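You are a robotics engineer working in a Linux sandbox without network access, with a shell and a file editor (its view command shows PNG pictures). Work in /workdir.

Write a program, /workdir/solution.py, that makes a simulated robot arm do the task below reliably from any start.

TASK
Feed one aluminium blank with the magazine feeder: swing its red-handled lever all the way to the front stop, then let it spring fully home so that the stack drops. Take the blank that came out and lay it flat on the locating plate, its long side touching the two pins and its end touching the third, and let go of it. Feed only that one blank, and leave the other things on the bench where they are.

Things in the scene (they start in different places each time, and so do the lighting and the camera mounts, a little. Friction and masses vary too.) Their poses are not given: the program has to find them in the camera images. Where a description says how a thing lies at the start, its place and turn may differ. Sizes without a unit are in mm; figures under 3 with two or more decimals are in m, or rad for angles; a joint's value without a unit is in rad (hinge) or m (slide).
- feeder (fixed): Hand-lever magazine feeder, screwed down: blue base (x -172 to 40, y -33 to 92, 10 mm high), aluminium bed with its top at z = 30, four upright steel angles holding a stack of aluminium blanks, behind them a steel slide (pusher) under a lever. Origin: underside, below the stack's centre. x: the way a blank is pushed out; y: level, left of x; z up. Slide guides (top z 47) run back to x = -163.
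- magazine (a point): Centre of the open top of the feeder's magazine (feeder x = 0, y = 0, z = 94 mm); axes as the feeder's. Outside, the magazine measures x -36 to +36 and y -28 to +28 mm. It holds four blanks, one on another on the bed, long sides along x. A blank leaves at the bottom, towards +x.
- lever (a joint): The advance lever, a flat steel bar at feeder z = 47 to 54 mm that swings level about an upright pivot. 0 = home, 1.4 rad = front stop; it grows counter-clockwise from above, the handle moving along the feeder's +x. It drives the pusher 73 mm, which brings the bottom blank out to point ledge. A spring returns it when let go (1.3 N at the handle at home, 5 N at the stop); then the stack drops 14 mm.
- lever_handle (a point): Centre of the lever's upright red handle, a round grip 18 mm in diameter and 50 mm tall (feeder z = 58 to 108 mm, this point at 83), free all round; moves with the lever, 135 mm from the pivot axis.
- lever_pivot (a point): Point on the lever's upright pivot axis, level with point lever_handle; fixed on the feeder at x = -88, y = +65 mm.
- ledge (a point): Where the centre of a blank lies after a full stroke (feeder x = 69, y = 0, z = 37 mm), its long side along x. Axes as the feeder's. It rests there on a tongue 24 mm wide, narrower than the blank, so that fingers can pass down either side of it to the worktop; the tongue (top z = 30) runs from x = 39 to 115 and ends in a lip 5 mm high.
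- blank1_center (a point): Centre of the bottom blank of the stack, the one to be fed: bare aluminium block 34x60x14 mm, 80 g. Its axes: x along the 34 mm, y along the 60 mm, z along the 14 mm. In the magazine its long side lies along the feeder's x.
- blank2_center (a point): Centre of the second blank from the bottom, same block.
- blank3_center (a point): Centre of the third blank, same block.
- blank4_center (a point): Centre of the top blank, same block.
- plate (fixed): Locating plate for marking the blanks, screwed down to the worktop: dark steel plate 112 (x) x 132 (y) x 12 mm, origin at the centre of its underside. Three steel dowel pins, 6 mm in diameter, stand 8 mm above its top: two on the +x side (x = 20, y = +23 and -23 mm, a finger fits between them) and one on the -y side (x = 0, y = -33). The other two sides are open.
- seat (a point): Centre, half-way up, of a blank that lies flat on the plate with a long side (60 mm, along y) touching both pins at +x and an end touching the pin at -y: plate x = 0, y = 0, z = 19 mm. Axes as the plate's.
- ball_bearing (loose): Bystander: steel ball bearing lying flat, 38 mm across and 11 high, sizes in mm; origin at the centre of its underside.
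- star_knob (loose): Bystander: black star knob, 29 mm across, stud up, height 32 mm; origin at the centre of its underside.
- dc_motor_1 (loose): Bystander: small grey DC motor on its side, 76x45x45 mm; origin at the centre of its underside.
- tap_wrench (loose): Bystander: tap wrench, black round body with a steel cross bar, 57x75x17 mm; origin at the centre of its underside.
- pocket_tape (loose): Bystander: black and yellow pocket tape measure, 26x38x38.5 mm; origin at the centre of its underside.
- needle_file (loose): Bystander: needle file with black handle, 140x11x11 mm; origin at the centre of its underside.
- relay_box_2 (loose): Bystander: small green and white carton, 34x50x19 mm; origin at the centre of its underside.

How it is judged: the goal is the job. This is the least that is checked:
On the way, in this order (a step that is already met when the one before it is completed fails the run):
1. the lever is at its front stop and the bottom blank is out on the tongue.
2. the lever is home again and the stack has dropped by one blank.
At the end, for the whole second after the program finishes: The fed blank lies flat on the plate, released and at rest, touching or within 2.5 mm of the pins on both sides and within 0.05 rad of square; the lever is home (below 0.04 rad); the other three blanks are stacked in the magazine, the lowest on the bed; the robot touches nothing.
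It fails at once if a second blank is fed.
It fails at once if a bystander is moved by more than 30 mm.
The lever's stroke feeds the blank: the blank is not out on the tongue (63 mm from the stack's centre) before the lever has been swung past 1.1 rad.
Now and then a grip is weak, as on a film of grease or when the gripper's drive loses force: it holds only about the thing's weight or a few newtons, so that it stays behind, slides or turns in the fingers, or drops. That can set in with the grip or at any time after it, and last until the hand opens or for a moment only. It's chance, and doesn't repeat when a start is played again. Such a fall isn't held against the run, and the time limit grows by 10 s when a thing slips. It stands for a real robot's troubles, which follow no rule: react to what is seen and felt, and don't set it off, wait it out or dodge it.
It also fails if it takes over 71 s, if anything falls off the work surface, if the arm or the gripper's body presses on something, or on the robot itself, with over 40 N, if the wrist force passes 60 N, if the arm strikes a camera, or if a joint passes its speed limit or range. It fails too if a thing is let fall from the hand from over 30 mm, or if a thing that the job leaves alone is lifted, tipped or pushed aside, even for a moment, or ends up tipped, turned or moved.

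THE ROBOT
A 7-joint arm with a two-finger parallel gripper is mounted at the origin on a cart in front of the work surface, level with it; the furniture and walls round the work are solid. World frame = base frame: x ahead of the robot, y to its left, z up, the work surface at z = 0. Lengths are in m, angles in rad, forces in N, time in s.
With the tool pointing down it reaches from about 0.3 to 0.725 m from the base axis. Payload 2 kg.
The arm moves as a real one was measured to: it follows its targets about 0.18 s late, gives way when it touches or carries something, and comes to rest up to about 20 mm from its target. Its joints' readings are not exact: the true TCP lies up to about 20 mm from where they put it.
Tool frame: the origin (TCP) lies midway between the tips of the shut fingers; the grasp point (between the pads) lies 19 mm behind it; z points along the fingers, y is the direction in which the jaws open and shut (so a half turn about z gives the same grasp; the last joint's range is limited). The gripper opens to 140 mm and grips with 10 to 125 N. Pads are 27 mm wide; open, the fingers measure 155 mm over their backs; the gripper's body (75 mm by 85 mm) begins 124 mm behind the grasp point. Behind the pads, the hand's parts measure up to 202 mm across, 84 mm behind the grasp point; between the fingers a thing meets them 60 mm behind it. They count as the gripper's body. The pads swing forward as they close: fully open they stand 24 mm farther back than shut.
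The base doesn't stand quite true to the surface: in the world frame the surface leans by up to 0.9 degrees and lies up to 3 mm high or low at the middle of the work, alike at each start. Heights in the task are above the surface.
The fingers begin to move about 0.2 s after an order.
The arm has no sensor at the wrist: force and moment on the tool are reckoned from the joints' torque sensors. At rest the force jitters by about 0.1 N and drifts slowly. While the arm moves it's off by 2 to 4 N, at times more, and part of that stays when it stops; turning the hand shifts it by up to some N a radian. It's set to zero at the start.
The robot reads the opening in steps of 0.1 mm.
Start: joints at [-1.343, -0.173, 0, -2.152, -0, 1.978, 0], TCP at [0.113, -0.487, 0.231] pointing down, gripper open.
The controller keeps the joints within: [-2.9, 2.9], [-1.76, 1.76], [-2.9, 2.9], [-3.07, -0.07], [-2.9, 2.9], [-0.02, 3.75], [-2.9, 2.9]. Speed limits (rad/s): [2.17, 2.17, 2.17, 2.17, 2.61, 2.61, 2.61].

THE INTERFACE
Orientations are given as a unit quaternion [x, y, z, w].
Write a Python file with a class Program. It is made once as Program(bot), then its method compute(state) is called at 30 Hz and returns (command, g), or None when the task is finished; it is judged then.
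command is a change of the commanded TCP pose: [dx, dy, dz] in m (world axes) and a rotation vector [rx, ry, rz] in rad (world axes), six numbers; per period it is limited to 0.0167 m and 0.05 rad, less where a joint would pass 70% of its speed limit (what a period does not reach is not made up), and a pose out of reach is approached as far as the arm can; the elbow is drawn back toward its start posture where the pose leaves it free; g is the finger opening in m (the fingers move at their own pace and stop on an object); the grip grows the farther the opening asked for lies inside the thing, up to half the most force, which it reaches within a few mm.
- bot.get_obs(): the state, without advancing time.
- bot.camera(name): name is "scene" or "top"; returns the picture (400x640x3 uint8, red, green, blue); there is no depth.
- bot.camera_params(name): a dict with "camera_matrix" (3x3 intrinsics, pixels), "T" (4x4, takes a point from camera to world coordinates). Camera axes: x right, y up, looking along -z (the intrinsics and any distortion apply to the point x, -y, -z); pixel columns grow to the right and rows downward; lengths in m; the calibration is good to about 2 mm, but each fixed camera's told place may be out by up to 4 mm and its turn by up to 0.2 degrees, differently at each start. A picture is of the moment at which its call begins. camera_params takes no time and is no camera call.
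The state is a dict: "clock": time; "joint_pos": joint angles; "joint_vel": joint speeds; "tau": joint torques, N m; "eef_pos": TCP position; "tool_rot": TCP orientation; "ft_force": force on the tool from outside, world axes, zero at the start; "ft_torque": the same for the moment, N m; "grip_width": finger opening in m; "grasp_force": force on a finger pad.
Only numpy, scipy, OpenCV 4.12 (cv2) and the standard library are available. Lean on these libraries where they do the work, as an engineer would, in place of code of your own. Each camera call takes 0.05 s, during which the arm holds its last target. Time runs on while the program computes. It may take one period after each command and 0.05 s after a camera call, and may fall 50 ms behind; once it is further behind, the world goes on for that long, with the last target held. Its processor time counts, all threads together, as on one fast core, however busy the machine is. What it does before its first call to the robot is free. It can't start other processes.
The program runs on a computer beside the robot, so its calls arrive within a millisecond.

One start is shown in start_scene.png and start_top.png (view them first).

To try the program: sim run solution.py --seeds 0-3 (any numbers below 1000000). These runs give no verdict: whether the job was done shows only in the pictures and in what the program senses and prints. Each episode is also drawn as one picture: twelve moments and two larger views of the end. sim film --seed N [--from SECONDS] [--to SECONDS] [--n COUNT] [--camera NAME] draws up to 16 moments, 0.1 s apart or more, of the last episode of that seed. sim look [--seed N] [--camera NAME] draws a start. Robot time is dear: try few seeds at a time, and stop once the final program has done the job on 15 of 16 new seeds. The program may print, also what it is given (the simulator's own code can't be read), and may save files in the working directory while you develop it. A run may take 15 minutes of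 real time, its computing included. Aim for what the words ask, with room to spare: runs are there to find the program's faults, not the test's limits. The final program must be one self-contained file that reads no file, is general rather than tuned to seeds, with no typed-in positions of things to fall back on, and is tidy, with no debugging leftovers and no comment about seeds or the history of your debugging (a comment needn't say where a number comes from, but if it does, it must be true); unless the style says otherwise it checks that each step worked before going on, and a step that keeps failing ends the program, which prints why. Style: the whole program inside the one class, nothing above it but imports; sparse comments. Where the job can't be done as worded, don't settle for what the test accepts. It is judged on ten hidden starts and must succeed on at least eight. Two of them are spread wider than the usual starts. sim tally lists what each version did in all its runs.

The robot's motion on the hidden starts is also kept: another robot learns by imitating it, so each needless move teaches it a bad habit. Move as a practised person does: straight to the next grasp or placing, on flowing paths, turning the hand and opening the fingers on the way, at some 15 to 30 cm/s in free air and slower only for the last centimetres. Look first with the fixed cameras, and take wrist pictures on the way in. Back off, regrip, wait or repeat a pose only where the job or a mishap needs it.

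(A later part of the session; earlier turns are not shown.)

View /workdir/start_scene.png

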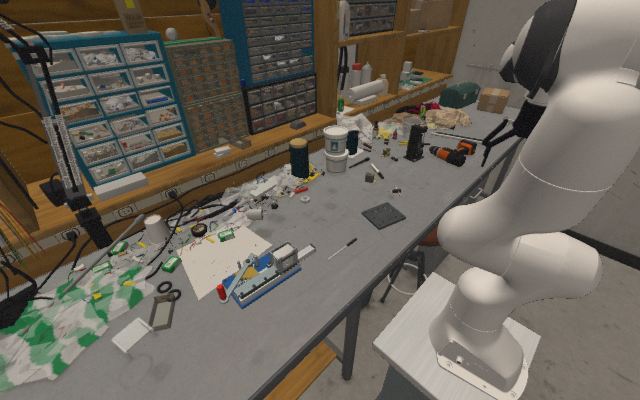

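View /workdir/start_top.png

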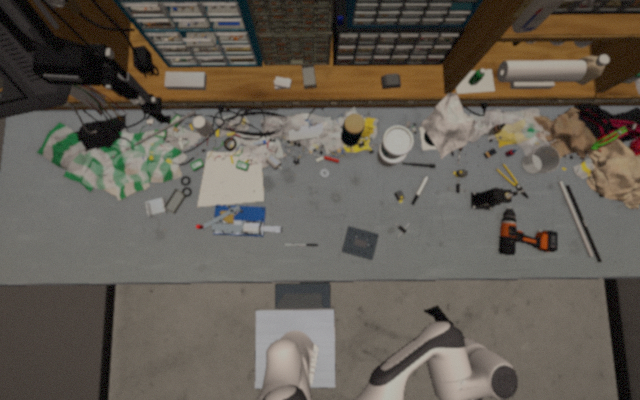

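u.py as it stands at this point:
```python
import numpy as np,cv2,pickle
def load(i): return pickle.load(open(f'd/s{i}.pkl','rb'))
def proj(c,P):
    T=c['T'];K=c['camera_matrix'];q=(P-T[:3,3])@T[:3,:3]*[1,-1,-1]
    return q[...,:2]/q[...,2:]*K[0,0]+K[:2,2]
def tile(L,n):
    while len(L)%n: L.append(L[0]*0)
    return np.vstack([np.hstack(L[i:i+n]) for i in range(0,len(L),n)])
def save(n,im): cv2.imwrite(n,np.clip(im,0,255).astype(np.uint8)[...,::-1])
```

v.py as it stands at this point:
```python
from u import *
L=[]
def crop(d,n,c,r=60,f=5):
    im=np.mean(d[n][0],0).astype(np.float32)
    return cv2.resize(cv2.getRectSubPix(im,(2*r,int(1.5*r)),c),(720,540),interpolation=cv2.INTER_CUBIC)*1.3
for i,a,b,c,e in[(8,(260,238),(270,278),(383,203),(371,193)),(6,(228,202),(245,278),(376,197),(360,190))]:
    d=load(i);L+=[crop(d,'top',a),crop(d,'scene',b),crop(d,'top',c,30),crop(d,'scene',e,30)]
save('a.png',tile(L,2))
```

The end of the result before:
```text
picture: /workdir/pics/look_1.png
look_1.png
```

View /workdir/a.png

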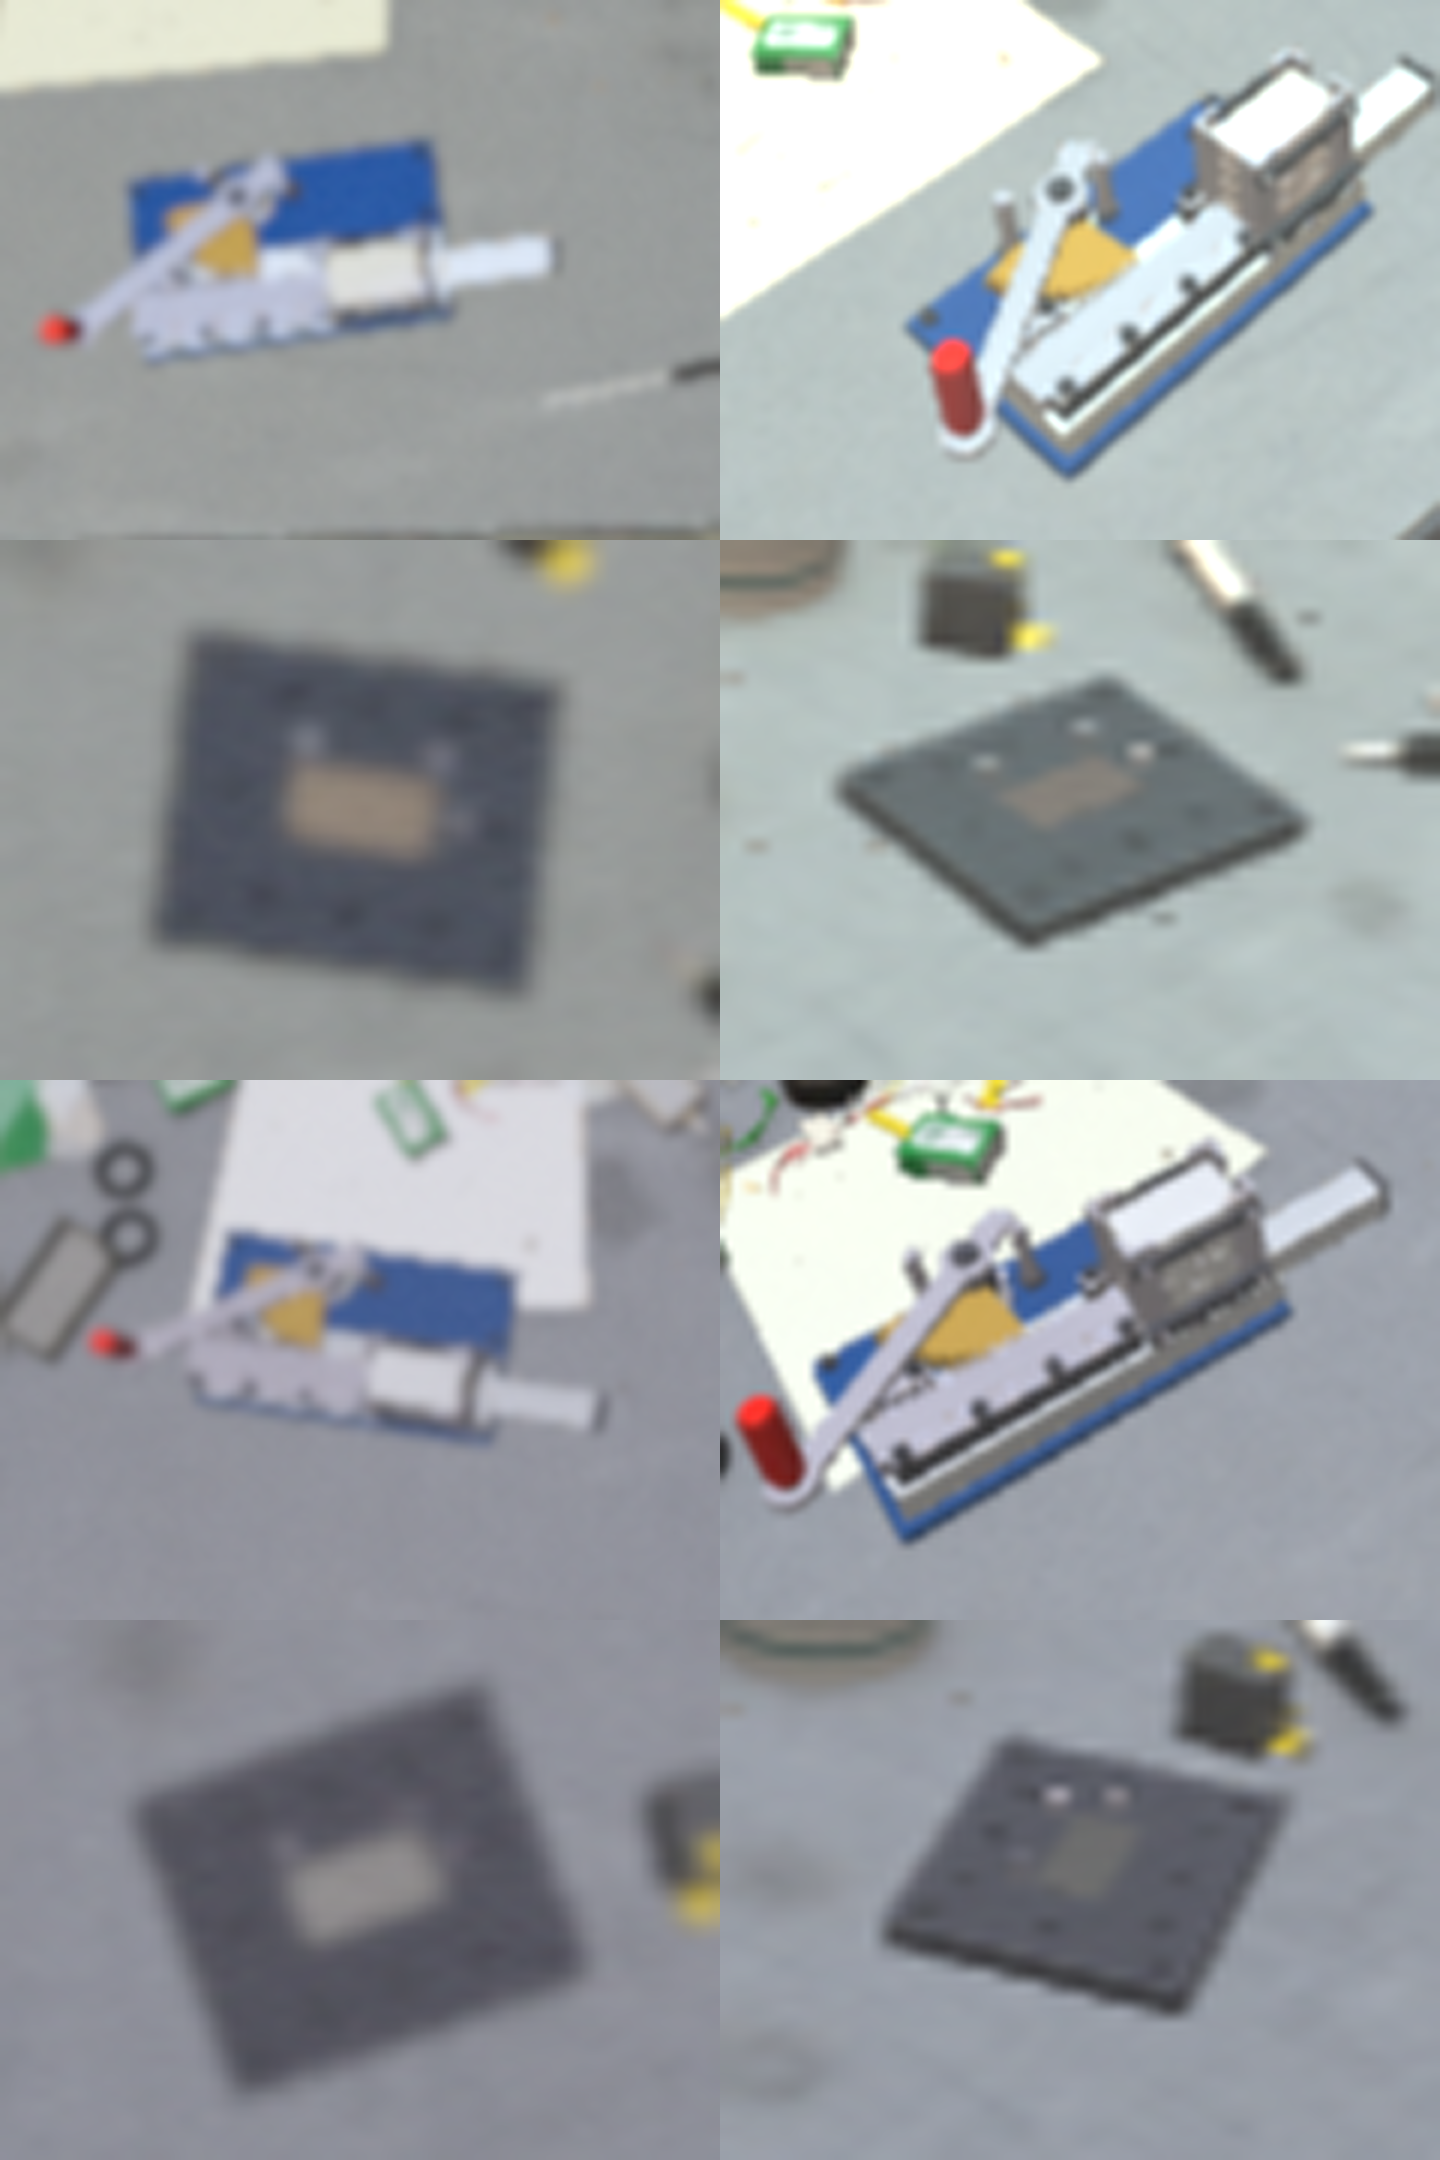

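```bash
cd /workdir; cat > vis.py <<'E'
import itertools

import cv2
import numpy as np
from scipy.ndimage import map_coordinates
from scipy.optimize import least_squares
from scipy.spatial.transform import Rotation


class Vis:
    CAMS = ("top", "scene")
    PIVOT = np.array([-0.088, 0.065, 0.0])
    ARM = 0.135

    @staticmethod
    def box(x, y, z):
        return np.array(list(itertools.product(x, y, z))) / 1000

    @staticmethod
    def rz(a):
        c, s = np.cos(a), np.sin(a)
        return np.array([[c, -s, 0], [s, c, 0], [0, 0, 1]])

    def at(self, pose, p):
        return np.asarray(p) @ self.rz(pose[3]).T + pose[:3]

    def project(self, cam, p):
        K, T = self.cal[cam]
        q = (p - T[:3, 3]) @ T[:3, :3] * [1, -1, -1] @ K.T
        return q[..., :2] / q[..., 2:]

    def plan_view(self, cam, img, z, lo=(0.2, -0.65), hi=(0.8, 0.65), step=0.004):
        K, T = self.cal[cam]
        plane = np.array([[0, step, lo[0] - T[0, 3]], [step, 0, lo[1] - T[1, 3]], [0, 0, z - T[2, 3]]])
        H = K @ np.diag([1, -1, -1]) @ T[:3, :3].T @ plane
        size = np.round((np.subtract(hi, lo)) / step).astype(int)[::-1]
        return cv2.warpPerspective(img, H, tuple(size), flags=cv2.INTER_LINEAR | cv2.WARP_INVERSE_MAP)

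    def channels(self, cam, rgb):
        rgb = np.float32(rgb)
        if cam not in self.white:
            self.white[cam] = np.median(self.plan_view(cam, rgb, 0, (0.35, -0.4), (0.65, 0.4), 0.01), (0, 1))
        r, g, b = (c / w for c, w in zip(cv2.split(rgb), self.white[cam]))
        grey = (r + g + b) / 3
        return {"light": grey, "dark": -grey, "blue": np.maximum(b - r, 0), "red": np.maximum(r - g - abs(g - b), 0)}

    def search(self, view, rects, angles, size):
        """Best match of a pattern of weighted rectangles (mm) in a plan view: score, x, y, yaw."""
        c = size // 2
        pattern = np.zeros((size * 4, size * 4), np.float32)
        for (x0, x1), (y0, y1), value in rects:
            o = size * 2
            pattern[o + x0:o + x1, o + y0:o + y1] = value
        pattern = cv2.resize(pattern, (size, size), interpolation=cv2.INTER_AREA)
        view = cv2.copyMakeBorder(view, c, c, c, c, cv2.BORDER_CONSTANT)
        found = []
        for a in angles:
            t = cv2.warpAffine(pattern, cv2.getRotationMatrix2D((c, c), np.degrees(a), 1), (size, size))
            _, score, _, (col, row) = cv2.minMaxLoc(cv2.matchTemplate(view, t, cv2.TM_CCORR))
            found.append((score / t[t > 0].sum(), 0.2 + 0.004 * row, -0.65 + 0.004 * col, a))
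        return max(found)

    def edges(self, cam, pic, parts, place, hide, reach):
        """Model points on the parts' outlines, their image normals, and where the picture has the edge."""
        hulls = [cv2.convexHull(np.float32(self.project(cam, h))) for h in hide]
        steps = np.arange(-reach, reach + 0.01, 0.25)
        out = []
        for corners, channel, least in parts:
            px = self.project(cam, place(corners))
            ring = cv2.convexHull(np.float32(px), returnPoints=False).ravel()
            pts, nrm = [], []
            for i, j in zip(ring, np.roll(ring, -1)):
                d = px[j] - px[i]
                length = np.hypot(*d)
                n = max(1, int(length / 1.5))
                pts += [corners[i] + (corners[j] - corners[i]) * (k + 1) / (n + 1) for k in range(n)]
                nrm += [[d[1] / length, -d[0] / length]] * n
            pts, nrm = np.array(pts), np.array(nrm)
            uv = self.project(cam, place(pts))
            free = np.array([all(cv2.pointPolygonTest(h, tuple(p), True) < -1.5 for h in hulls) for p in uv])
            line = uv[:, None] + nrm[:, None] * steps[:, None]
            inner, outer = (map_coordinates(pic[channel], (line + s * nrm[:, None]).T[::-1], order=1).T
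                            for s in (-0.75, 0.75))
            drop = inner - outer
            peak = drop.argmax(1)
            w = np.maximum(drop - 0.6 * drop.max(1)[:, None], 0) * (abs(steps - steps[peak, None]) < 1.3) + 1e-9
            seen = uv + nrm * (w @ steps / w.sum(1))[:, None]
            good = (drop.max(1) > least) & (peak > 0) & (peak < len(steps) - 1)
            out.append(np.c_[pts, nrm, seen, good][free])
        return np.vstack(out)

    def fit(self, pics, parts, place, x, slack, hide=lambda x: (), reaches=(3, 2, 1.5)):
        """Refine x so that place(x, part) covers its outline; also gives the share of outline matched."""
        x0 = x = np.array(x, float)
        for reach in reaches:
            found = {c: self.edges(c, pic, parts, lambda p: place(x, p), hide(x), reach) for c, pic in pics.items()}

            def misses(v):
                return np.concatenate([((self.project(c, place(v, e[:, :3])) - e[:, 5:7]) * e[:, 3:5]).sum(1)[e[:, 7] > 0]
                                       for c, e in found.items()])
            x = least_squares(lambda v: np.r_[misses(v), (v - x0) / slack], x, x_scale=slack, loss="soft_l1",
                              f_scale=0.3, max_nfev=8).x
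        return x, (abs(misses(x)) < 0.8).sum() / max(1, sum(map(len, found.values())))

    def grip_shape(self, angle):
        a = np.linspace(0, 2 * np.pi, 12, endpoint=False)
        ring = np.c_[np.cos(a), np.sin(a), 0 * a] * 0.009 + self.handle(angle, 0)
        return np.r_[ring + [0, 0, 0.058], ring + [0, 0, 0.108]]

    def handle(self, angle, z):
        return self.PIVOT + self.rz(angle) @ [self.ARM, 0, z]
E
cat > v.py <<'E'
from u import *
from vis import *
import time
np.set_printoptions(precision=1,suppress=True,linewidth=200)
cv2.setNumThreads(1)
L=[]
for i in range(12):
    d=load(i);s=Vis();s.white={};s.cal={c:(d[c][1]['camera_matrix'],d[c][1]['T']) for c in s.CAMS}
    t=time.time()
    pics={c:s.channels(c,d[c][0][0]) for c in s.CAMS}
    top=pics['top']
    v=np.minimum(s.plan_view('top',top['blue'],.01),.5)+np.clip(s.plan_view('top',top['light'],.04)-1.1,0,.3)*-1
    f=s.search(v,[((-184,52),(-45,104),-.5),((-172,40),(30,92),1),((-150,-70),(25,80),0),((-163,36),(-25,20),-1),((39,112),(-12,12),-1)],np.arange(-np.pi,np.pi,.1),111)
    v=np.clip(1-s.plan_view('top',top['light'],.012),0,.2)
    p=s.search(v,[((-72,72),(-82,82),-1.5),((-56,56),(-66,66),1),((-20,20),(-32,32),0)],np.arange(-np.pi/2,np.pi/2,.1),57)
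    t1=time.time()-t
    pl=lambda x,P:s.at([x[0],x[1],0,x[2]],P)
    parts=[(s.box((-172,40),(-33,92),(0,10)),'blue',.12),(s.box((42,111),(-12,12),(30,)),'light',.1)]
    hid=[s.box((-163,39),(-28,28),(10,47)),s.box((-36,36),(-28,28),(10,94)),s.box((-110,-55),(50,90),(10,56))]
    F=[s.fit({c:pics[c]},parts,pl,f[1:],[.05,.05,.5],lambda x:[pl(x,h) for h in hid]) for c in s.CAMS]
    P=[s.fit({c:pics[c]},[(s.box((-56,56),(-66,66),(0,12)),'dark',.06)],pl,p[1:],[.05,.05,.5]) for c in s.CAMS]
    H=[s.fit({c:pics[c]},[(s.grip_shape(3.74),'red',.1)],lambda x,Q:pl(Fc[0],Q+[x[0],x[1],0]),[0,0],[.05,.05],reaches=(4,3,2)) for c,Fc in zip(s.CAMS,F)]
    print(i,'%.2f %.2f t %.2f %.2f'%(f[0],p[0],t1,time.time()-t),F[0][0]*1e3,(F[1][0]-F[0][0])*1e3,P[0][0]*1e3,(P[1][0]-P[0][0])*1e3,H[0][0]*1e3,H[1][0]*1e3,np.array([a[1] for a in F+P+H]))
    for c,Fc in zip(s.CAMS,F):
        ce=s.project(c,pl(Fc[0],[-.05,.02,.04]));im=cv2.resize(cv2.getRectSubPix(d[c][0][0],(121,81),tuple(np.round(ce))),None,fx=4,fy=4,interpolation=cv2.INTER_CUBIC)
        for q in [a[0] for a in parts]+[s.grip_shape(3.74),s.box((-30,30),(-17,17),(86,))]:
            cv2.polylines(im,[cv2.convexHull(np.int32(((s.project(c,pl(Fc[0],q))-np.round(ce)+[60,40])*4+1.5)*16))],True,(255,255,0),1,cv2.LINE_AA,4)
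        L.append(im)
save('a.png',tile(L[:16],4))
E
OMP_NUM_THREADS=1 python3 v.py
```

View /workdir/a.png

```text
0 0.51 0.17 t 0.10 0.13 [  594.6   113.5 -1663.5] [ -1.6  -3.3 -44.4] [ 419.7 -123.2  354.6] [-7.8 -1.7 -2.4] [2.3 4.6] [-1.7 -2.2] [0.9 0.8 1.  1.  0.4 0.8]
1 0.59 0.15 t 0.09 0.13 [ 604.8  298.  1812.9] [   0.5    0.7 -137.6] [ 611.  -243.9 -114. ] [ 3.8 -2.8 -3.9] [0. 0.] [0. 0.] [0.3 0.1 1.  1.  0.  0. ]
2 0.52 0.15 t 0.09 0.12 [ 609.3  307.9 1687.4] [ 4.8 21.7 68. ] [ 421.7 -332.8  216. ] [-7.5  9.3  4.5] [0. 0.] [0. 0.] [0.1 0.1 1.  1.  0.  0. ]
3 0.58 0.15 t 0.09 0.12 [ 667.5  210.  1435.4] [-16.    2.6  18. ] [ 492.5 -276.1   69.3] [ 3.5  1.5 -1.4] [0. 0.] [0. 0.] [0.3 0.1 1.  1.  0.  0. ]
4 0.55 0.15 t 0.09 0.12 [ 722.4  224.1 1339.6] [-15.3  -2.2  37.5] [ 647.1 -188.5 -294.1] [ 5.1 -6.2 -6.3] [0. 0.] [0. 0.] [0.3 0.1 1.  1.  0.  0. ]
5 0.48 0.15 t 0.09 0.13 [  610.2    48.  -1649.3] [  7.4  -3.5 -35.4] [ 568.4 -276.1 -347.1] [ 5.5 -2.7 -7.2] [0.3 1.8] [-3.1 -3.8] [0.9 0.8 1.  1.  0.5 0.8]
6 0.70 0.16 t 0.09 0.12 [ 659.3  278.8 1681. ] [ -15.9   -7.1 -152.5] [ 597.9 -335.5  359.7] [ 6.8 -0.3 -2.9] [0. 0.] [0. 0.] [0.2 0.1 1.  1.  0.  0. ]
7 0.50 0.16 t 0.09 0.12 [ 736.9  189.6 1560.6] [-17.4  -5.7 -94.4] [ 432.9 -284.3 -359.9] [ -2.5   1.5 -13.2] [0. 0.] [0. 0.] [0.3 0.2 1.  1.  0.  0. ]
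8 0.51 0.16 t 0.09 0.13 [  436.6   126.1 -1446.5] [  7.6  -4.7 -25.2] [ 575.8 -367.4 -172.6] [ 3.7 -5.1 -8.8] [-0.5  5.1] [-4.2 -1.3] [1.  0.8 1.  1.  0.6 0.9]
9 0.56 0.16 t 0.09 0.12 [ 739.4  248.5 1502. ] [  10.3  -10.3 -112. ] [453.9 -74.6   5.7] [-6.8  0.8 -2.9] [0. 0.] [0. 0.] [0.3 0.2 1.  1.  0.  0. ]
10 0.46 0.15 t 0.09 0.12 [ 750.4  193.5 1471.6] [ -7.3  -7.1 -82.8] [ 584.4 -278.7  373.5] [ 1.1 -3.1 -3.1] [0. 0.] [0. 0.] [0.3 0.2 1.  1.  0.  0. ]
11 0.54 0.16 t 0.10 0.13 [  444.     -0.3 -1748.6] [  5.2  -1.4 -25.9] [ 573.4 -344.9  -25.1] [ 3.6 -0.3 11.4] [1.1 6.6] [-3.   0.1] [1.  0.8 1.  1.  0.5 0.9]
```

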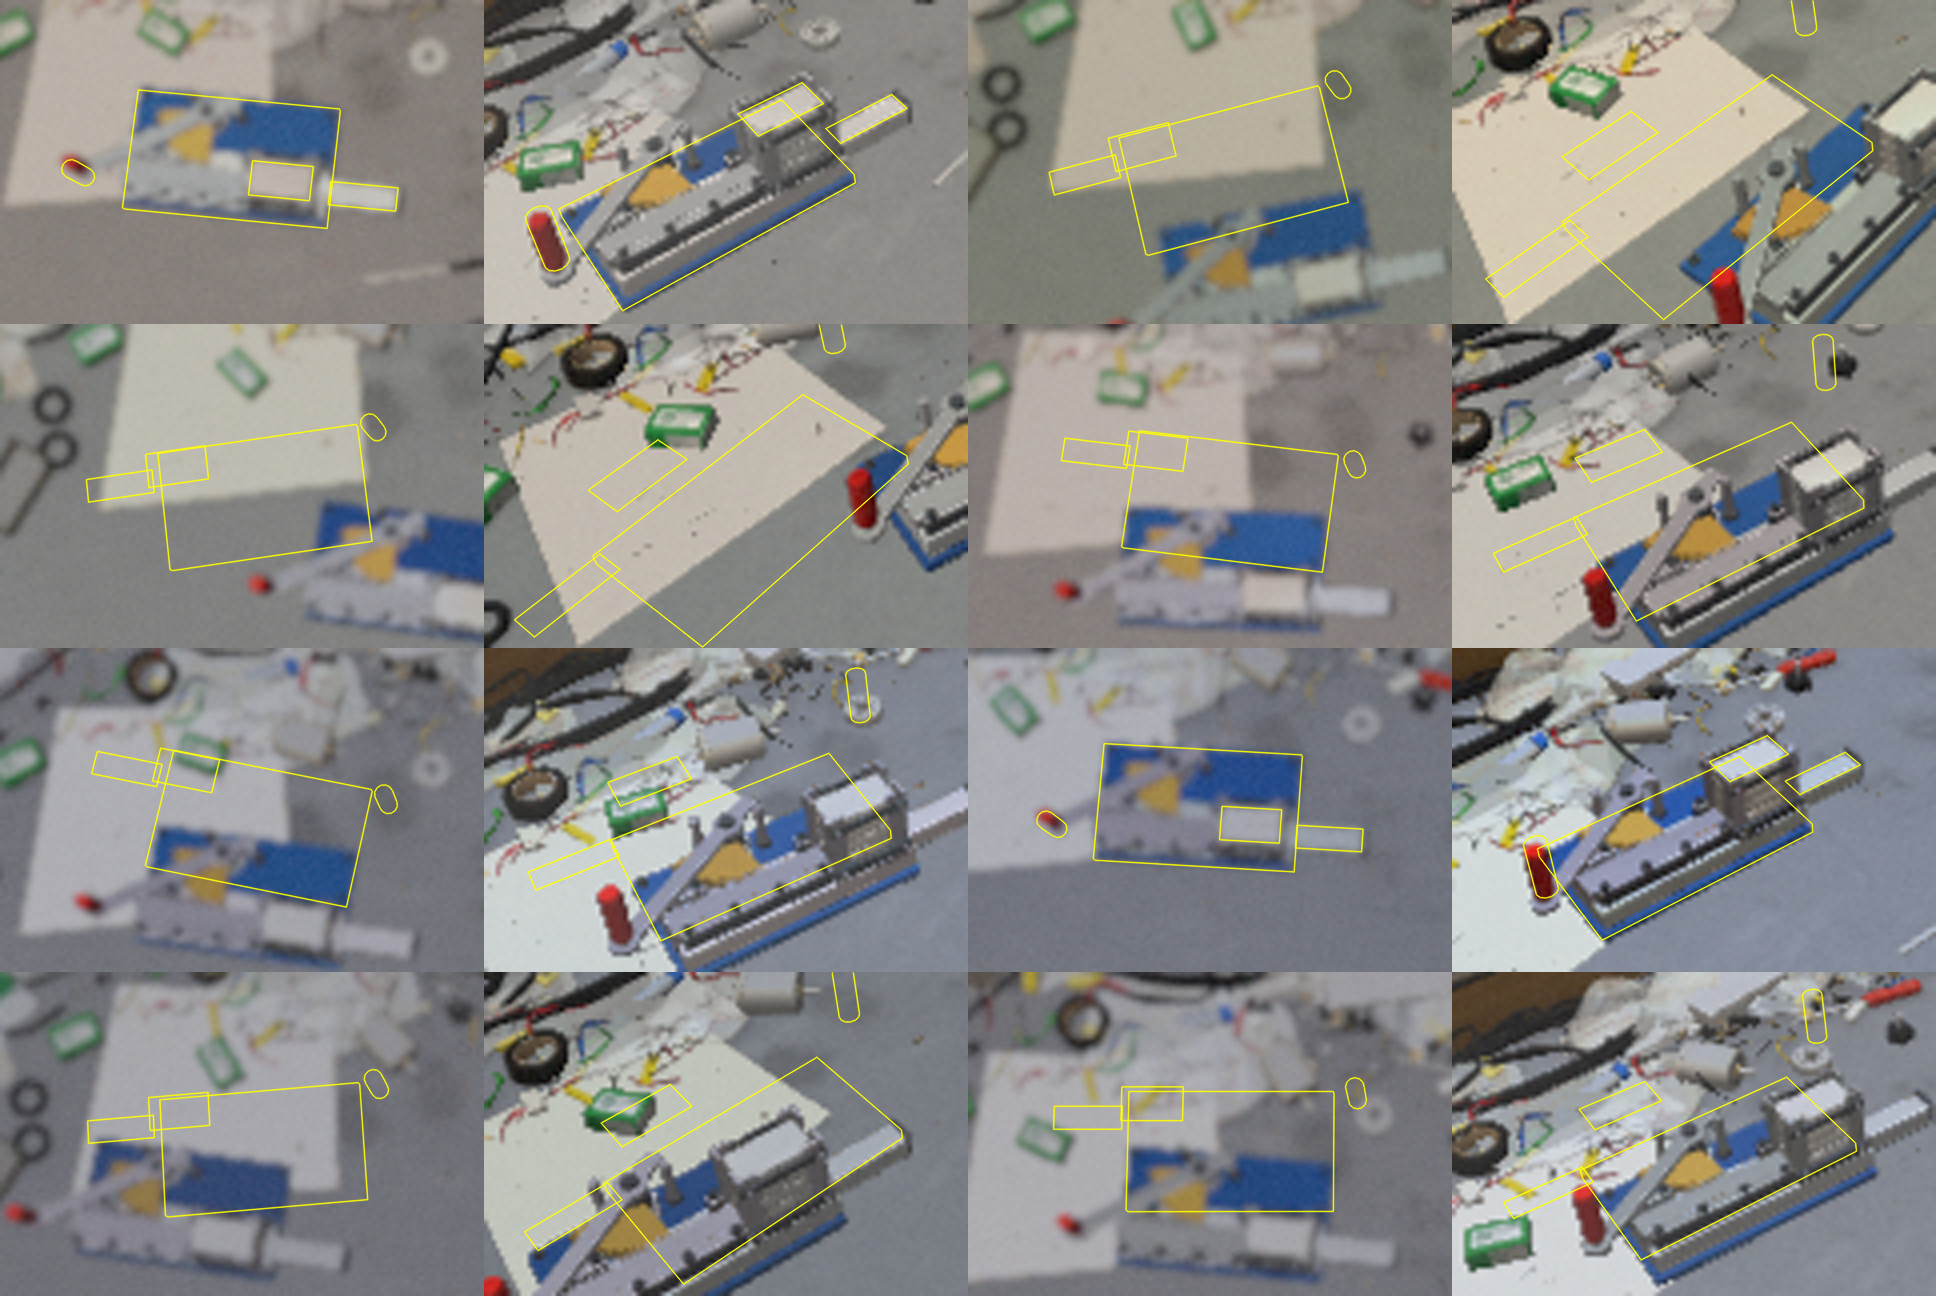

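```bash
cd /workdir; python3 - <<'E'
s=open('vis.py').read()
a=s.index('    def search');b=s.index('    def edges')
s=s[:a]+'''    def search(self, layers, angles, size):
        """Best match of weighted rectangles (mm) in plan views: score, x, y, yaw."""
        c, o = size // 2, size * 2
        pattern = np.zeros((size * 4, size * 4, len(layers)), np.float32)
        for k, (_, rects) in enumerate(layers):
            for (x0, x1), (y0, y1), weight in rects:
                pattern[o + x0:o + x1, o + y0:o + y1, k] = weight
        pattern = cv2.resize(pattern, (size, size), interpolation=cv2.INTER_AREA)
        view = cv2.copyMakeBorder(np.dstack([v for v, _ in layers]), c, c, c, c, cv2.BORDER_CONSTANT)
        found = []
        for a in angles:
            t = cv2.warpAffine(pattern, cv2.getRotationMatrix2D((c, c), np.degrees(a), 1), (size, size))
            _, score, _, (col, row) = cv2.minMaxLoc(cv2.matchTemplate(view, t, cv2.TM_CCORR))
            found.append((score / t[t > 0].sum(), 0.2 + 0.004 * row, -0.65 + 0.004 * col, a))
        return max(found)

'''+s[b:]
open('vis.py','w').write(s)
E
cat > v.py <<'E'
from u import *
from vis import *
import time
np.set_printoptions(precision=1,suppress=True,linewidth=200)
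cv2.setNumThreads(1)
L=[]
for i in range(12):
    d=load(i);s=Vis();s.white={};s.cal={c:(d[c][1]['camera_matrix'],d[c][1]['T']) for c in s.CAMS}
    t=time.time()
    pics={c:s.channels(c,d[c][0][0]) for c in s.CAMS}
    top=pics['top']
    f=s.search([(np.minimum(s.plan_view('top',top['blue'],.01),.5),[((-184,52),(-45,104),-.5),((-172,40),(30,92),1),((-150,-70),(25,80),0)]),
      (np.minimum(s.plan_view('top',top['red'],.095),.5),[((-212,-188),(-22,2),8)])],np.arange(-np.pi,np.pi,.08),111)
    t1=time.time()-t
    pl=lambda x,P:s.at([x[0],x[1],0,x[2]],P)
    parts=[(s.box((-172,40),(-33,92),(0,10)),'blue',.12),(s.box((39,111),(-12,12),(30,)),'light',.1),(s.grip_shape(3.73),'red',.1)]
    hid=[s.box((-163,39),(-28,28),(10,47)),s.box((-36,36),(-28,28),(10,94)),s.box((-110,-55),(50,90),(10,56))]
    F=[s.fit({c:pics[c]},parts,pl,f[1:],[.05,.05,.5],lambda x:[pl(x,h) for h in hid],(4,3,2)) for c in s.CAMS]
    H=[s.fit({c:pics[c]},[pt],lambda x,Q:pl(Fc[0],Q+[x[0],x[1],0]),[0,0],[.05,.05],lambda x:[pl(Fc[0],h) for h in hid]) for pt in parts for c,Fc in zip(s.CAMS,F)]
    print(i,'%.2f t %.2f %.2f'%(f[0],t1,time.time()-t),F[0][0]*1e3,(F[1][0]-F[0][0])*1e3,*[h[0]*1e3 for h in H],np.array([a[1] for a in F]))
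    for c,Fc in zip(s.CAMS,F):
        ce=s.project(c,pl(Fc[0],[-.05,.02,.04]));im=cv2.resize(cv2.getRectSubPix(d[c][0][0],(121,81),tuple(np.round(ce))),None,fx=8,fy=8,interpolation=cv2.INTER_NEAREST)
        m=lambda p:np.int32(((p-np.round(ce)+[60,40])*8+3.5)*16)
        for q in [a[0] for a in parts]+[s.box((-30,30),(-17,17),(86,))]:
            cv2.polylines(im,[cv2.convexHull(m(s.project(c,pl(Fc[0],q))))],True,(255,255,0),1,cv2.LINE_AA,4)
        for e in s.edges(c,pics[c],parts,lambda p:pl(Fc[0],p),[pl(Fc[0],h) for h in hid],2):
            cv2.circle(im,tuple(m(e[5:7])),32,(0,255,0) if e[7] else (255,0,255),-1,cv2.LINE_AA,4)
        L.append(im)
save('a.png',tile(L[2:8],2))
E
OMP_NUM_THREADS=1 python3 v.py
```

View /workdir/a.png

```text
0 0.29 t 0.35 0.39 [  594.7   113.1 -1667.8] [ -1.7  -2.5 -36.4] [-1.2 -0.4] [0.4 0.9] [0.1 0.2] [ 0.1 -1.8] [1.9 1.3] [-0.7 -2.5] [0.8 0.8]
1 0.35 t 0.34 0.39 [  471.5   118.  -1385.7] [  6.8  -6.5 -19.1] [-0.4 -1. ] [0.7 0.4] [0.3 0.6] [-3.6 -1.2] [2.1 2.6] [-1.6 -1.6] [0.9 0.8]
2 0.34 t 0.34 0.38 [  462.4    22.3 -1731.1] [ -4.3   1.7 -29.5] [-0.4 -1.3] [0.8 0.8] [0.3 0.7] [-2.5 -1.2] [0.8 2.6] [-1.  -2.2] [0.9 0.8]
3 0.32 t 0.33 0.38 [  523.1    91.9 -1623.2] [  6.9   1.4 -25.6] [-0.4 -1.3] [0.7 0.5] [-0.1  0.6] [-0.8 -0.9] [0.9 2.9] [-1.4 -2.2] [0.8 0.8]
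4 0.32 t 0.34 0.39 [  565.3   118.2 -1726.9] [  7.   -4.8 -33.5] [-1.3 -0.9] [0.5 1.1] [-0.8  0.3] [ 1.3 -1.6] [1.7 2. ] [-1.  -3.5] [0.8 0.8]
5 0.32 t 0.34 0.38 [ 745.2   63.5 1609.9] [ -8.   -4.1 -91.8] [-2.4  1.2] [ 0.5 -0. ] [ 0.  -7.8] [-0.1 -4.1] [ 0.4 -2.4] [ 6.4 19.6] [0.3 0.1]
6 0.32 t 0.34 0.38 [  533.4   227.8 -1688.6] [ 12.3   2.7 -28.1] [-1.7 -2.4] [0.6 1.2] [0.2 0.8] [ 3.2 -1.3] [-0.3  3. ] [-0.6 -2.5] [0.6 0.8]
7 0.32 t 0.34 0.38 [  603.5    65.3 -1663.8] [  5.6  -0.9 -43.4] [ 0.2 -0.8] [0.6 1. ] [-1.4  0.4] [-0.6 -2. ] [1.8 3. ] [-0.9 -3.1] [0.8 0.8]
8 0.34 t 0.33 0.38 [  436.9   126.2 -1452.2] [  7.   -3.7 -23. ] [-0.5 -1. ] [1.3 0.4] [0.7 0.6] [ 0.3 -1. ] [0.4 2.2] [-2.3 -2.9] [0.9 0.8]
9 0.31 t 0.34 0.38 [  598.7   133.9 -1753.8] [ -0.5  -0.4 -40.3] [-0.2 -1.2] [0.2 1.1] [-0.7  0.4] [ 0.1 -1.6] [1.1 2.4] [-0.5 -2.5] [0.7 0.8]
10 0.30 t 0.35 0.40 [  605.5    78.  -1700.4] [  6.3  -1.9 -36.7] [-0.  -0.5] [0.8 0.6] [-0.8  0.1] [-0.1 -1.4] [3.  2.4] [-0.9 -2.2] [0.8 0.9]
11 0.34 t 0.34 0.38 [  444.2    -0.4 -1752.2] [  5.2  -0.3 -24.6] [-0.5 -0.8] [1.2 0.2] [0.4 0.4] [-0.1 -0.8] [2.1 3.6] [-1.2 -1.4] [0.9 0.8]
```

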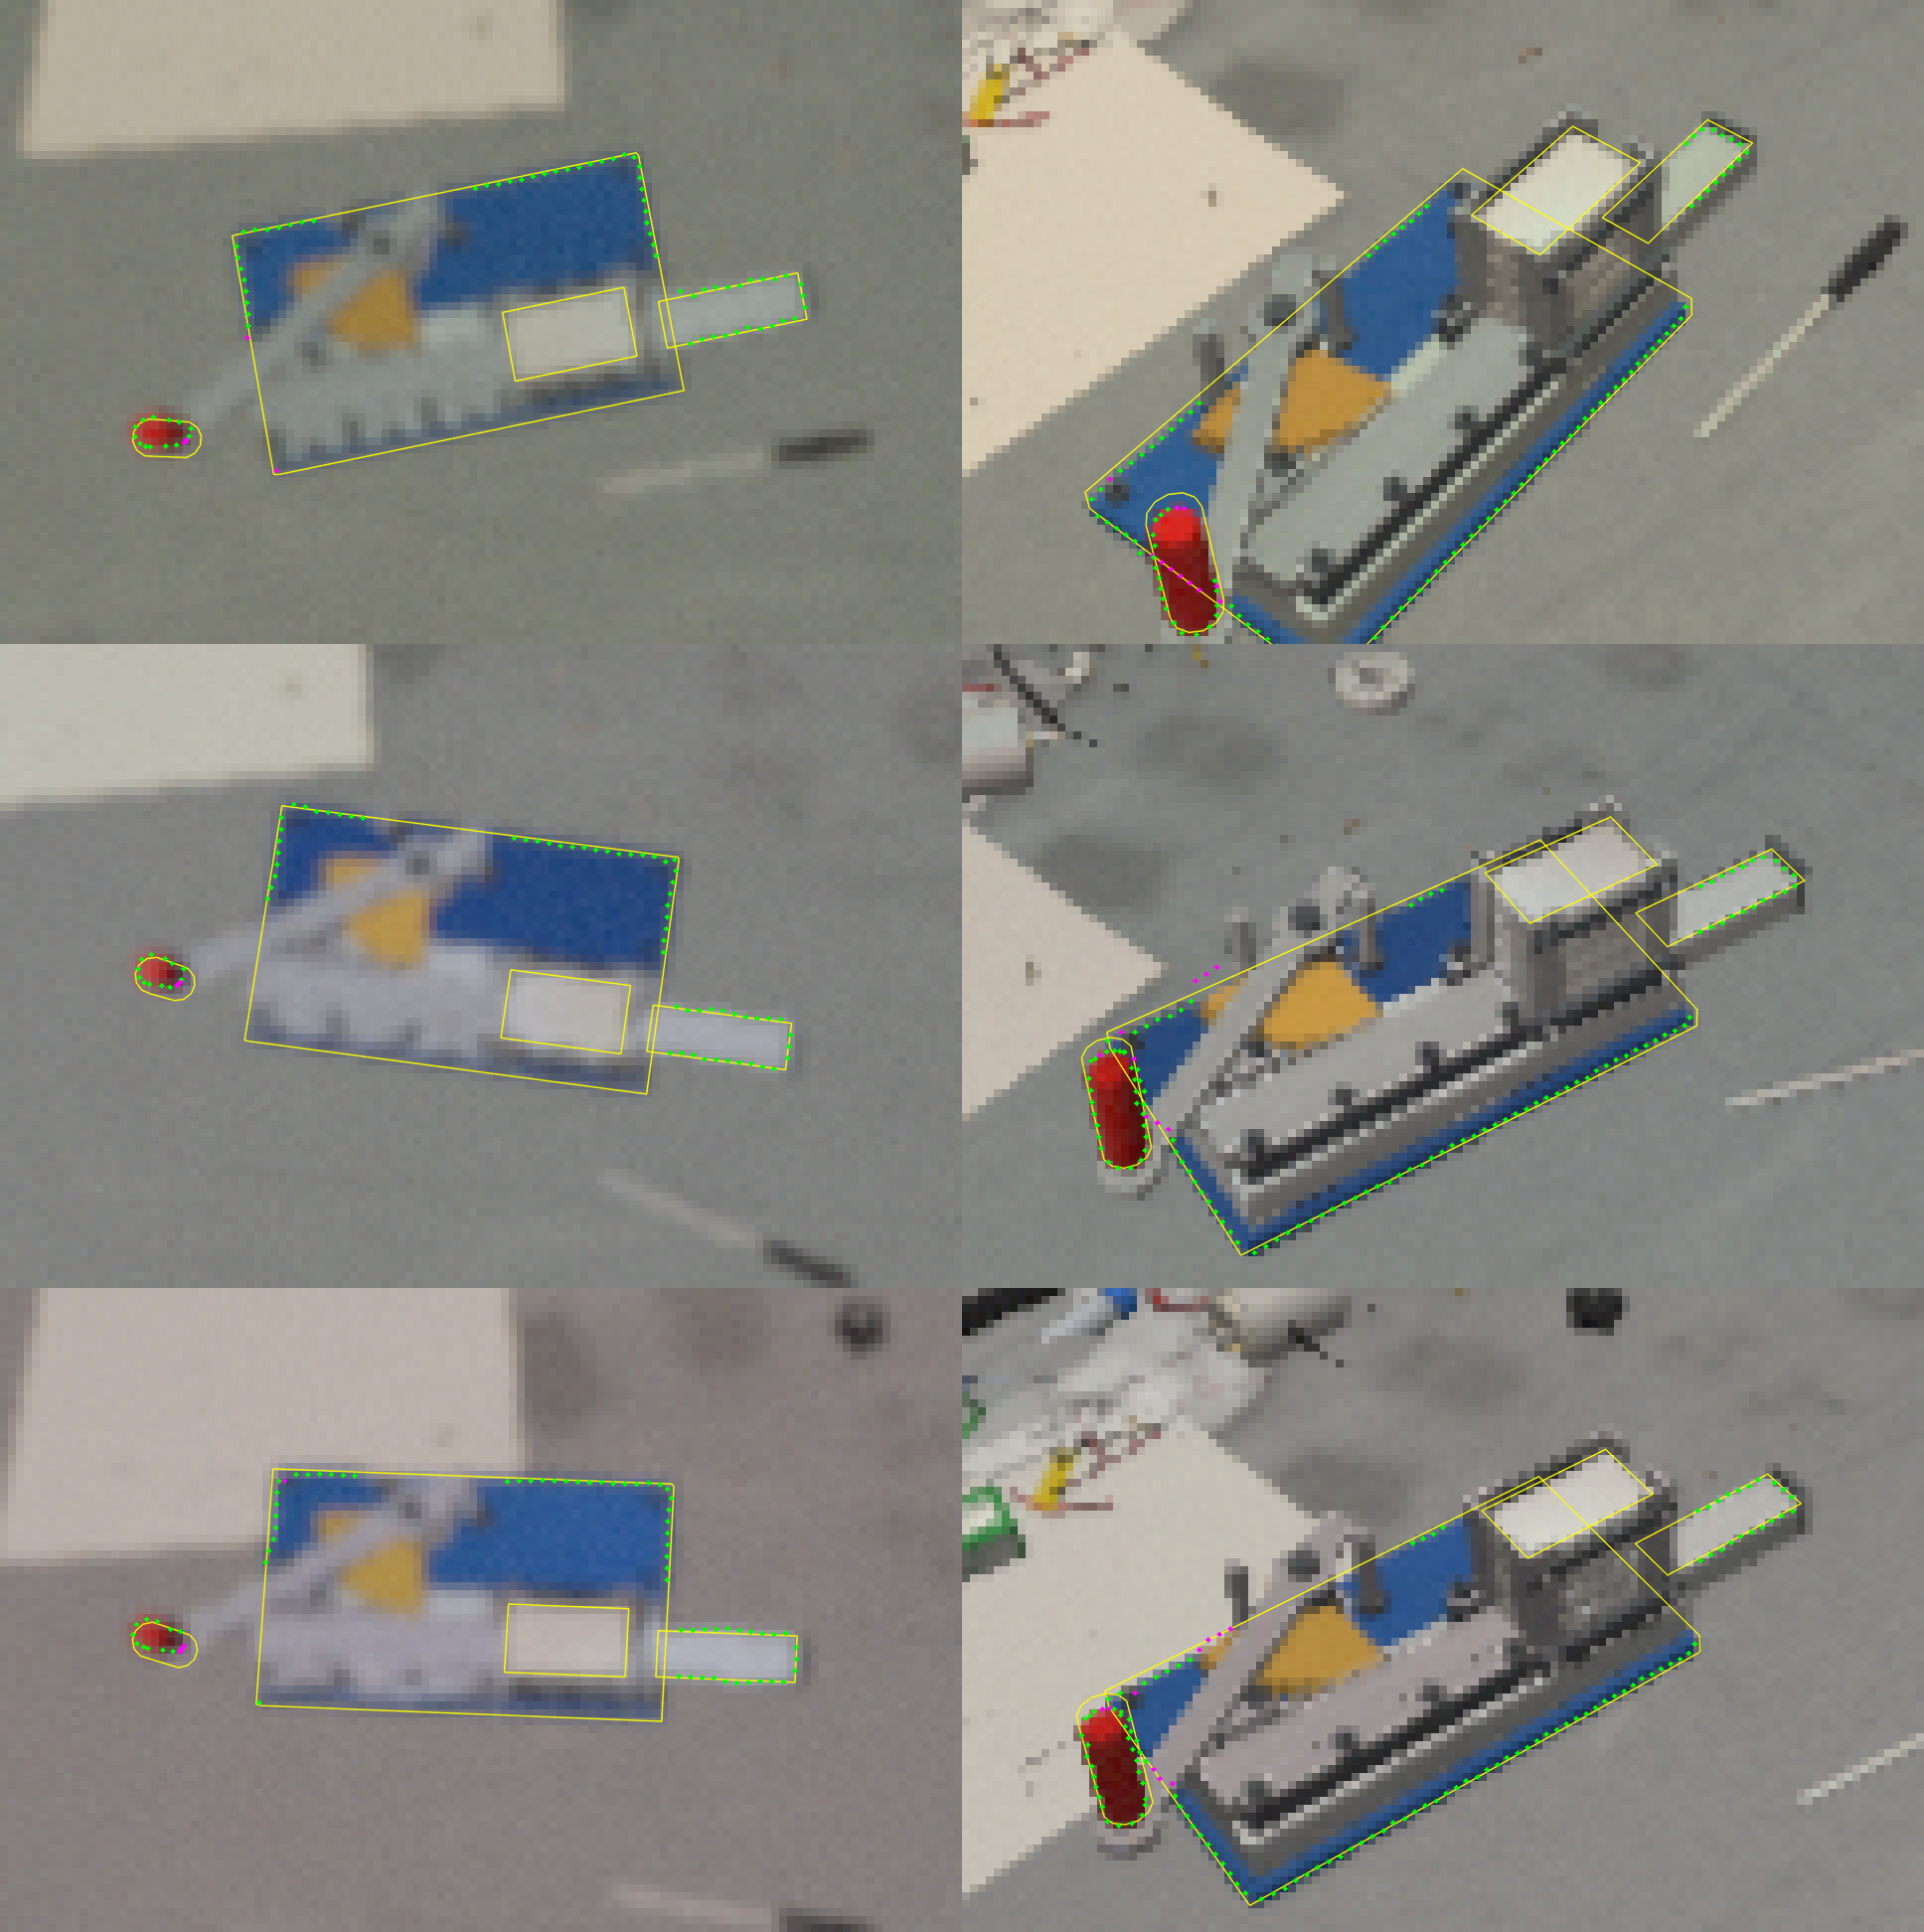

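```bash
cd /workdir; cat > ba.py <<'E'
from u import *
from vis import *
np.set_printoptions(precision=4,suppress=True,linewidth=200)
D=[]
for i in range(12):
    d=load(i);s=Vis();s.white={};s.cal={c:(d[c][1]['camera_matrix'],d[c][1]['T']) for c in s.CAMS}
    pics={c:s.channels(c,np.mean(d[c][0],0)) for c in s.CAMS}
    top=pics['top']
    f=s.search([(np.minimum(s.plan_view('top',top['blue'],.01),.5),[((-184,52),(-45,104),-.5),((-172,40),(30,92),1),((-150,-70),(25,80),0)]),
      (np.minimum(s.plan_view('top',top['red'],.095),.5),[((-212,-188),(-22,2),8)])],np.arange(-2.2,-1,.08),111)
    v=np.clip(1-s.plan_view('top',top['light'],.012),0,.2)
    p=s.search([(v,[((-72,72),(-82,82),-1.5),((-56,56),(-66,66),1),((-20,20),(-32,32),0)])],np.arange(-np.pi/2,np.pi/2,.1),57)
    pl=lambda x,P:s.at([x[0],x[1],0,x[2]],P)
    parts=[(s.box((-172,40),(-33,92),(0,10)),'blue',.2),(s.box((39,111),(-12,12),(30,)),'light',.15),(s.grip_shape(3.73),'red',.15),(s.box((-30,30),(-17,17),(86,)),'light',.2)]
    hid=[s.box((-163,39),(-28,28),(10,47)),s.box((-36,36),(-28,28),(10,94)),s.box((-140,-55),(50,90),(10,56))]
    pp=[(s.box((-56,56),(-66,66),(0,12)),'dark',.06)]
    E=[]
    for c in s.CAMS[::-1]:
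        F=s.fit({c:pics[c]},parts,pl,f[1:],[.05,.05,.5],lambda x:[pl(x,h) for h in hid],(4,3,2))[0]
        P=s.fit({c:pics[c]},pp,pl,p[1:],[.05,.05,.5])[0]
        for k,pt in enumerate(parts):
            e=s.edges(c,pics[c],[pt],lambda q:pl(F,q),[pl(F,h) for h in hid+([parts[2][0]] if k==0 else [])] if k<2 else [],2.5);E.append((c,k,e[e[:,7]>0]))
        e=s.edges(c,pics[c],pp,lambda q:pl(P,q),[],2);E.append((c,4,e[e[:,7]>0]))
    D.append((s,F,P,E))
def res(v,kp,show=False):
    g=v[:20];R=[g[4:6]*kp,g[16:20]*10]
    for i,(s,F,P,E) in enumerate(D):
        w=v[20+18*i:38+18*i];R+=[w[6:12]/.002*1,w[12:18]/.0017*1]
        for c,k,e in E:
            ci=s.CAMS.index(c);q=e[:,:3]
            if k==2:q=q+s.handle(3.73+g[3],0)-s.handle(3.73,0)+np.outer(q[:,2]>.1,[0,0,g[17]])
            if k==1:q=q+np.outer(q[:,0]>.11,[g[16],0,0])
            x=(P+w[3:6]) if k==4 else F+w[:3]
            W=Rotation.from_rotvec([g[2],-g[1],0]).apply(q@s.rz(x[2]).T)+[x[0],x[1],g[0]+g[1]*(x[0]-.55)+g[2]*x[1]]
            K,T=s.cal[c];Q=(W-T[:3,3]-w[6+3*ci:9+3*ci])@(T[:3,:3]@Rotation.from_rotvec(w[12+3*ci:15+3*ci]).as_matrix())*[1,-1,-1]
            u=Q[:,:2]/Q[:,2:];u=u*(1+g[4+ci]*(u**2).sum(1))[:,None]*K[0,0]+K[:2,2]
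            r=((u-e[:,5:7])*e[:,3:5]).sum(1)-g[6+5*ci+k];R.append(r)
            if show and i<2:print(c,k,len(r),r.std())
    return np.concatenate(R)
for kp in(1e4,1):
    r=least_squares(res,np.zeros(20+18*12),args=(kp,),loss='soft_l1',f_scale=.7,x_scale='jac',max_nfev=12)
    print(r.cost,'plane',r.x[:3],'home',r.x[3],'k1',r.x[4:6],'shrink',r.x[6:16],r.x[16:20]);print(r.x[20:].reshape(12,18).mean(0),r.x[20:].reshape(12,18).std(0))
res(r.x,1,True)
E
OMP_NUM_THREADS=1 python3 ba.py
```

```text
143.28438319440966 plane [0.0018 0.0145 0.0048] home -0.012193815250947305 k1 [-0.  0.] shrink [ 0.638  -0.0156  0.7991 -0.4583  0.1969  0.8453  0.0125  0.5404 -0.0056  0.2308] [ 0.0002 -0.0012 -0.      0.    ]
[ 0.0011  0.0008 -0.0113 -0.      0.0002  0.0015 -0.      0.      0.0003  0.     -0.     -0.0003  0.0001  0.0002 -0.0002  0.     -0.      0.0002] [0.0023 0.0018 0.0041 0.0023 0.0014 0.0017 0.0009 0.0006 0.0011 0.0009 0.0006 0.001  0.0011 0.0007 0.0006 0.001  0.0004 0.0006]
142.45449838268678 plane [0.0016 0.0145 0.0054] home -0.012100146338195858 k1 [-0.0219  0.0049] shrink [ 0.5996 -0.0188  0.7465 -0.4638  0.1785  0.8551  0.0126  0.5546 -0.0081  0.2219] [ 0.0003 -0.001  -0.     -0.    ]
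[ 0.0013  0.0006 -0.0107  0.0003 -0.0002  0.0016  0.     -0.0001  0.0001 -0.      0.0001 -0.0001  0.0002  0.0001 -0.0002 -0.     -0.      0.0002] [0.0024 0.0018 0.004  0.0024 0.0014 0.0017 0.0009 0.0006 0.0011 0.0009 0.0006 0.001  0.0011 0.0007 0.0005 0.001  0.0005 0.0006]
scene 0 68 0.18229972750945053
scene 1 22 0.20745152049671192
scene 2 28 0.2795897368073636
scene 3 32 0.37441683406325493
scene 4 78 0.19098572881827403
top 0 30 0.38152124878619886
top 1 23 0.18779919053245395
top 2 10 0.13958697654757024
top 3 25 0.31940114537247627
top 4 78 0.15562208779159645
scene 0 71 0.17747067992874155
scene 1 15 0.17954354384973997
scene 2 28 0.2982428641677837
scene 3 34 0.14918832951696875
scene 4 65 0.15363931617608265
top 0 34 0.192714753202061
top 1 23 0.2421566628913259
top 2 14 0.3481103792938386
top 3 26 0.42250726913676023
top 4 78 0.2063910348899472
```

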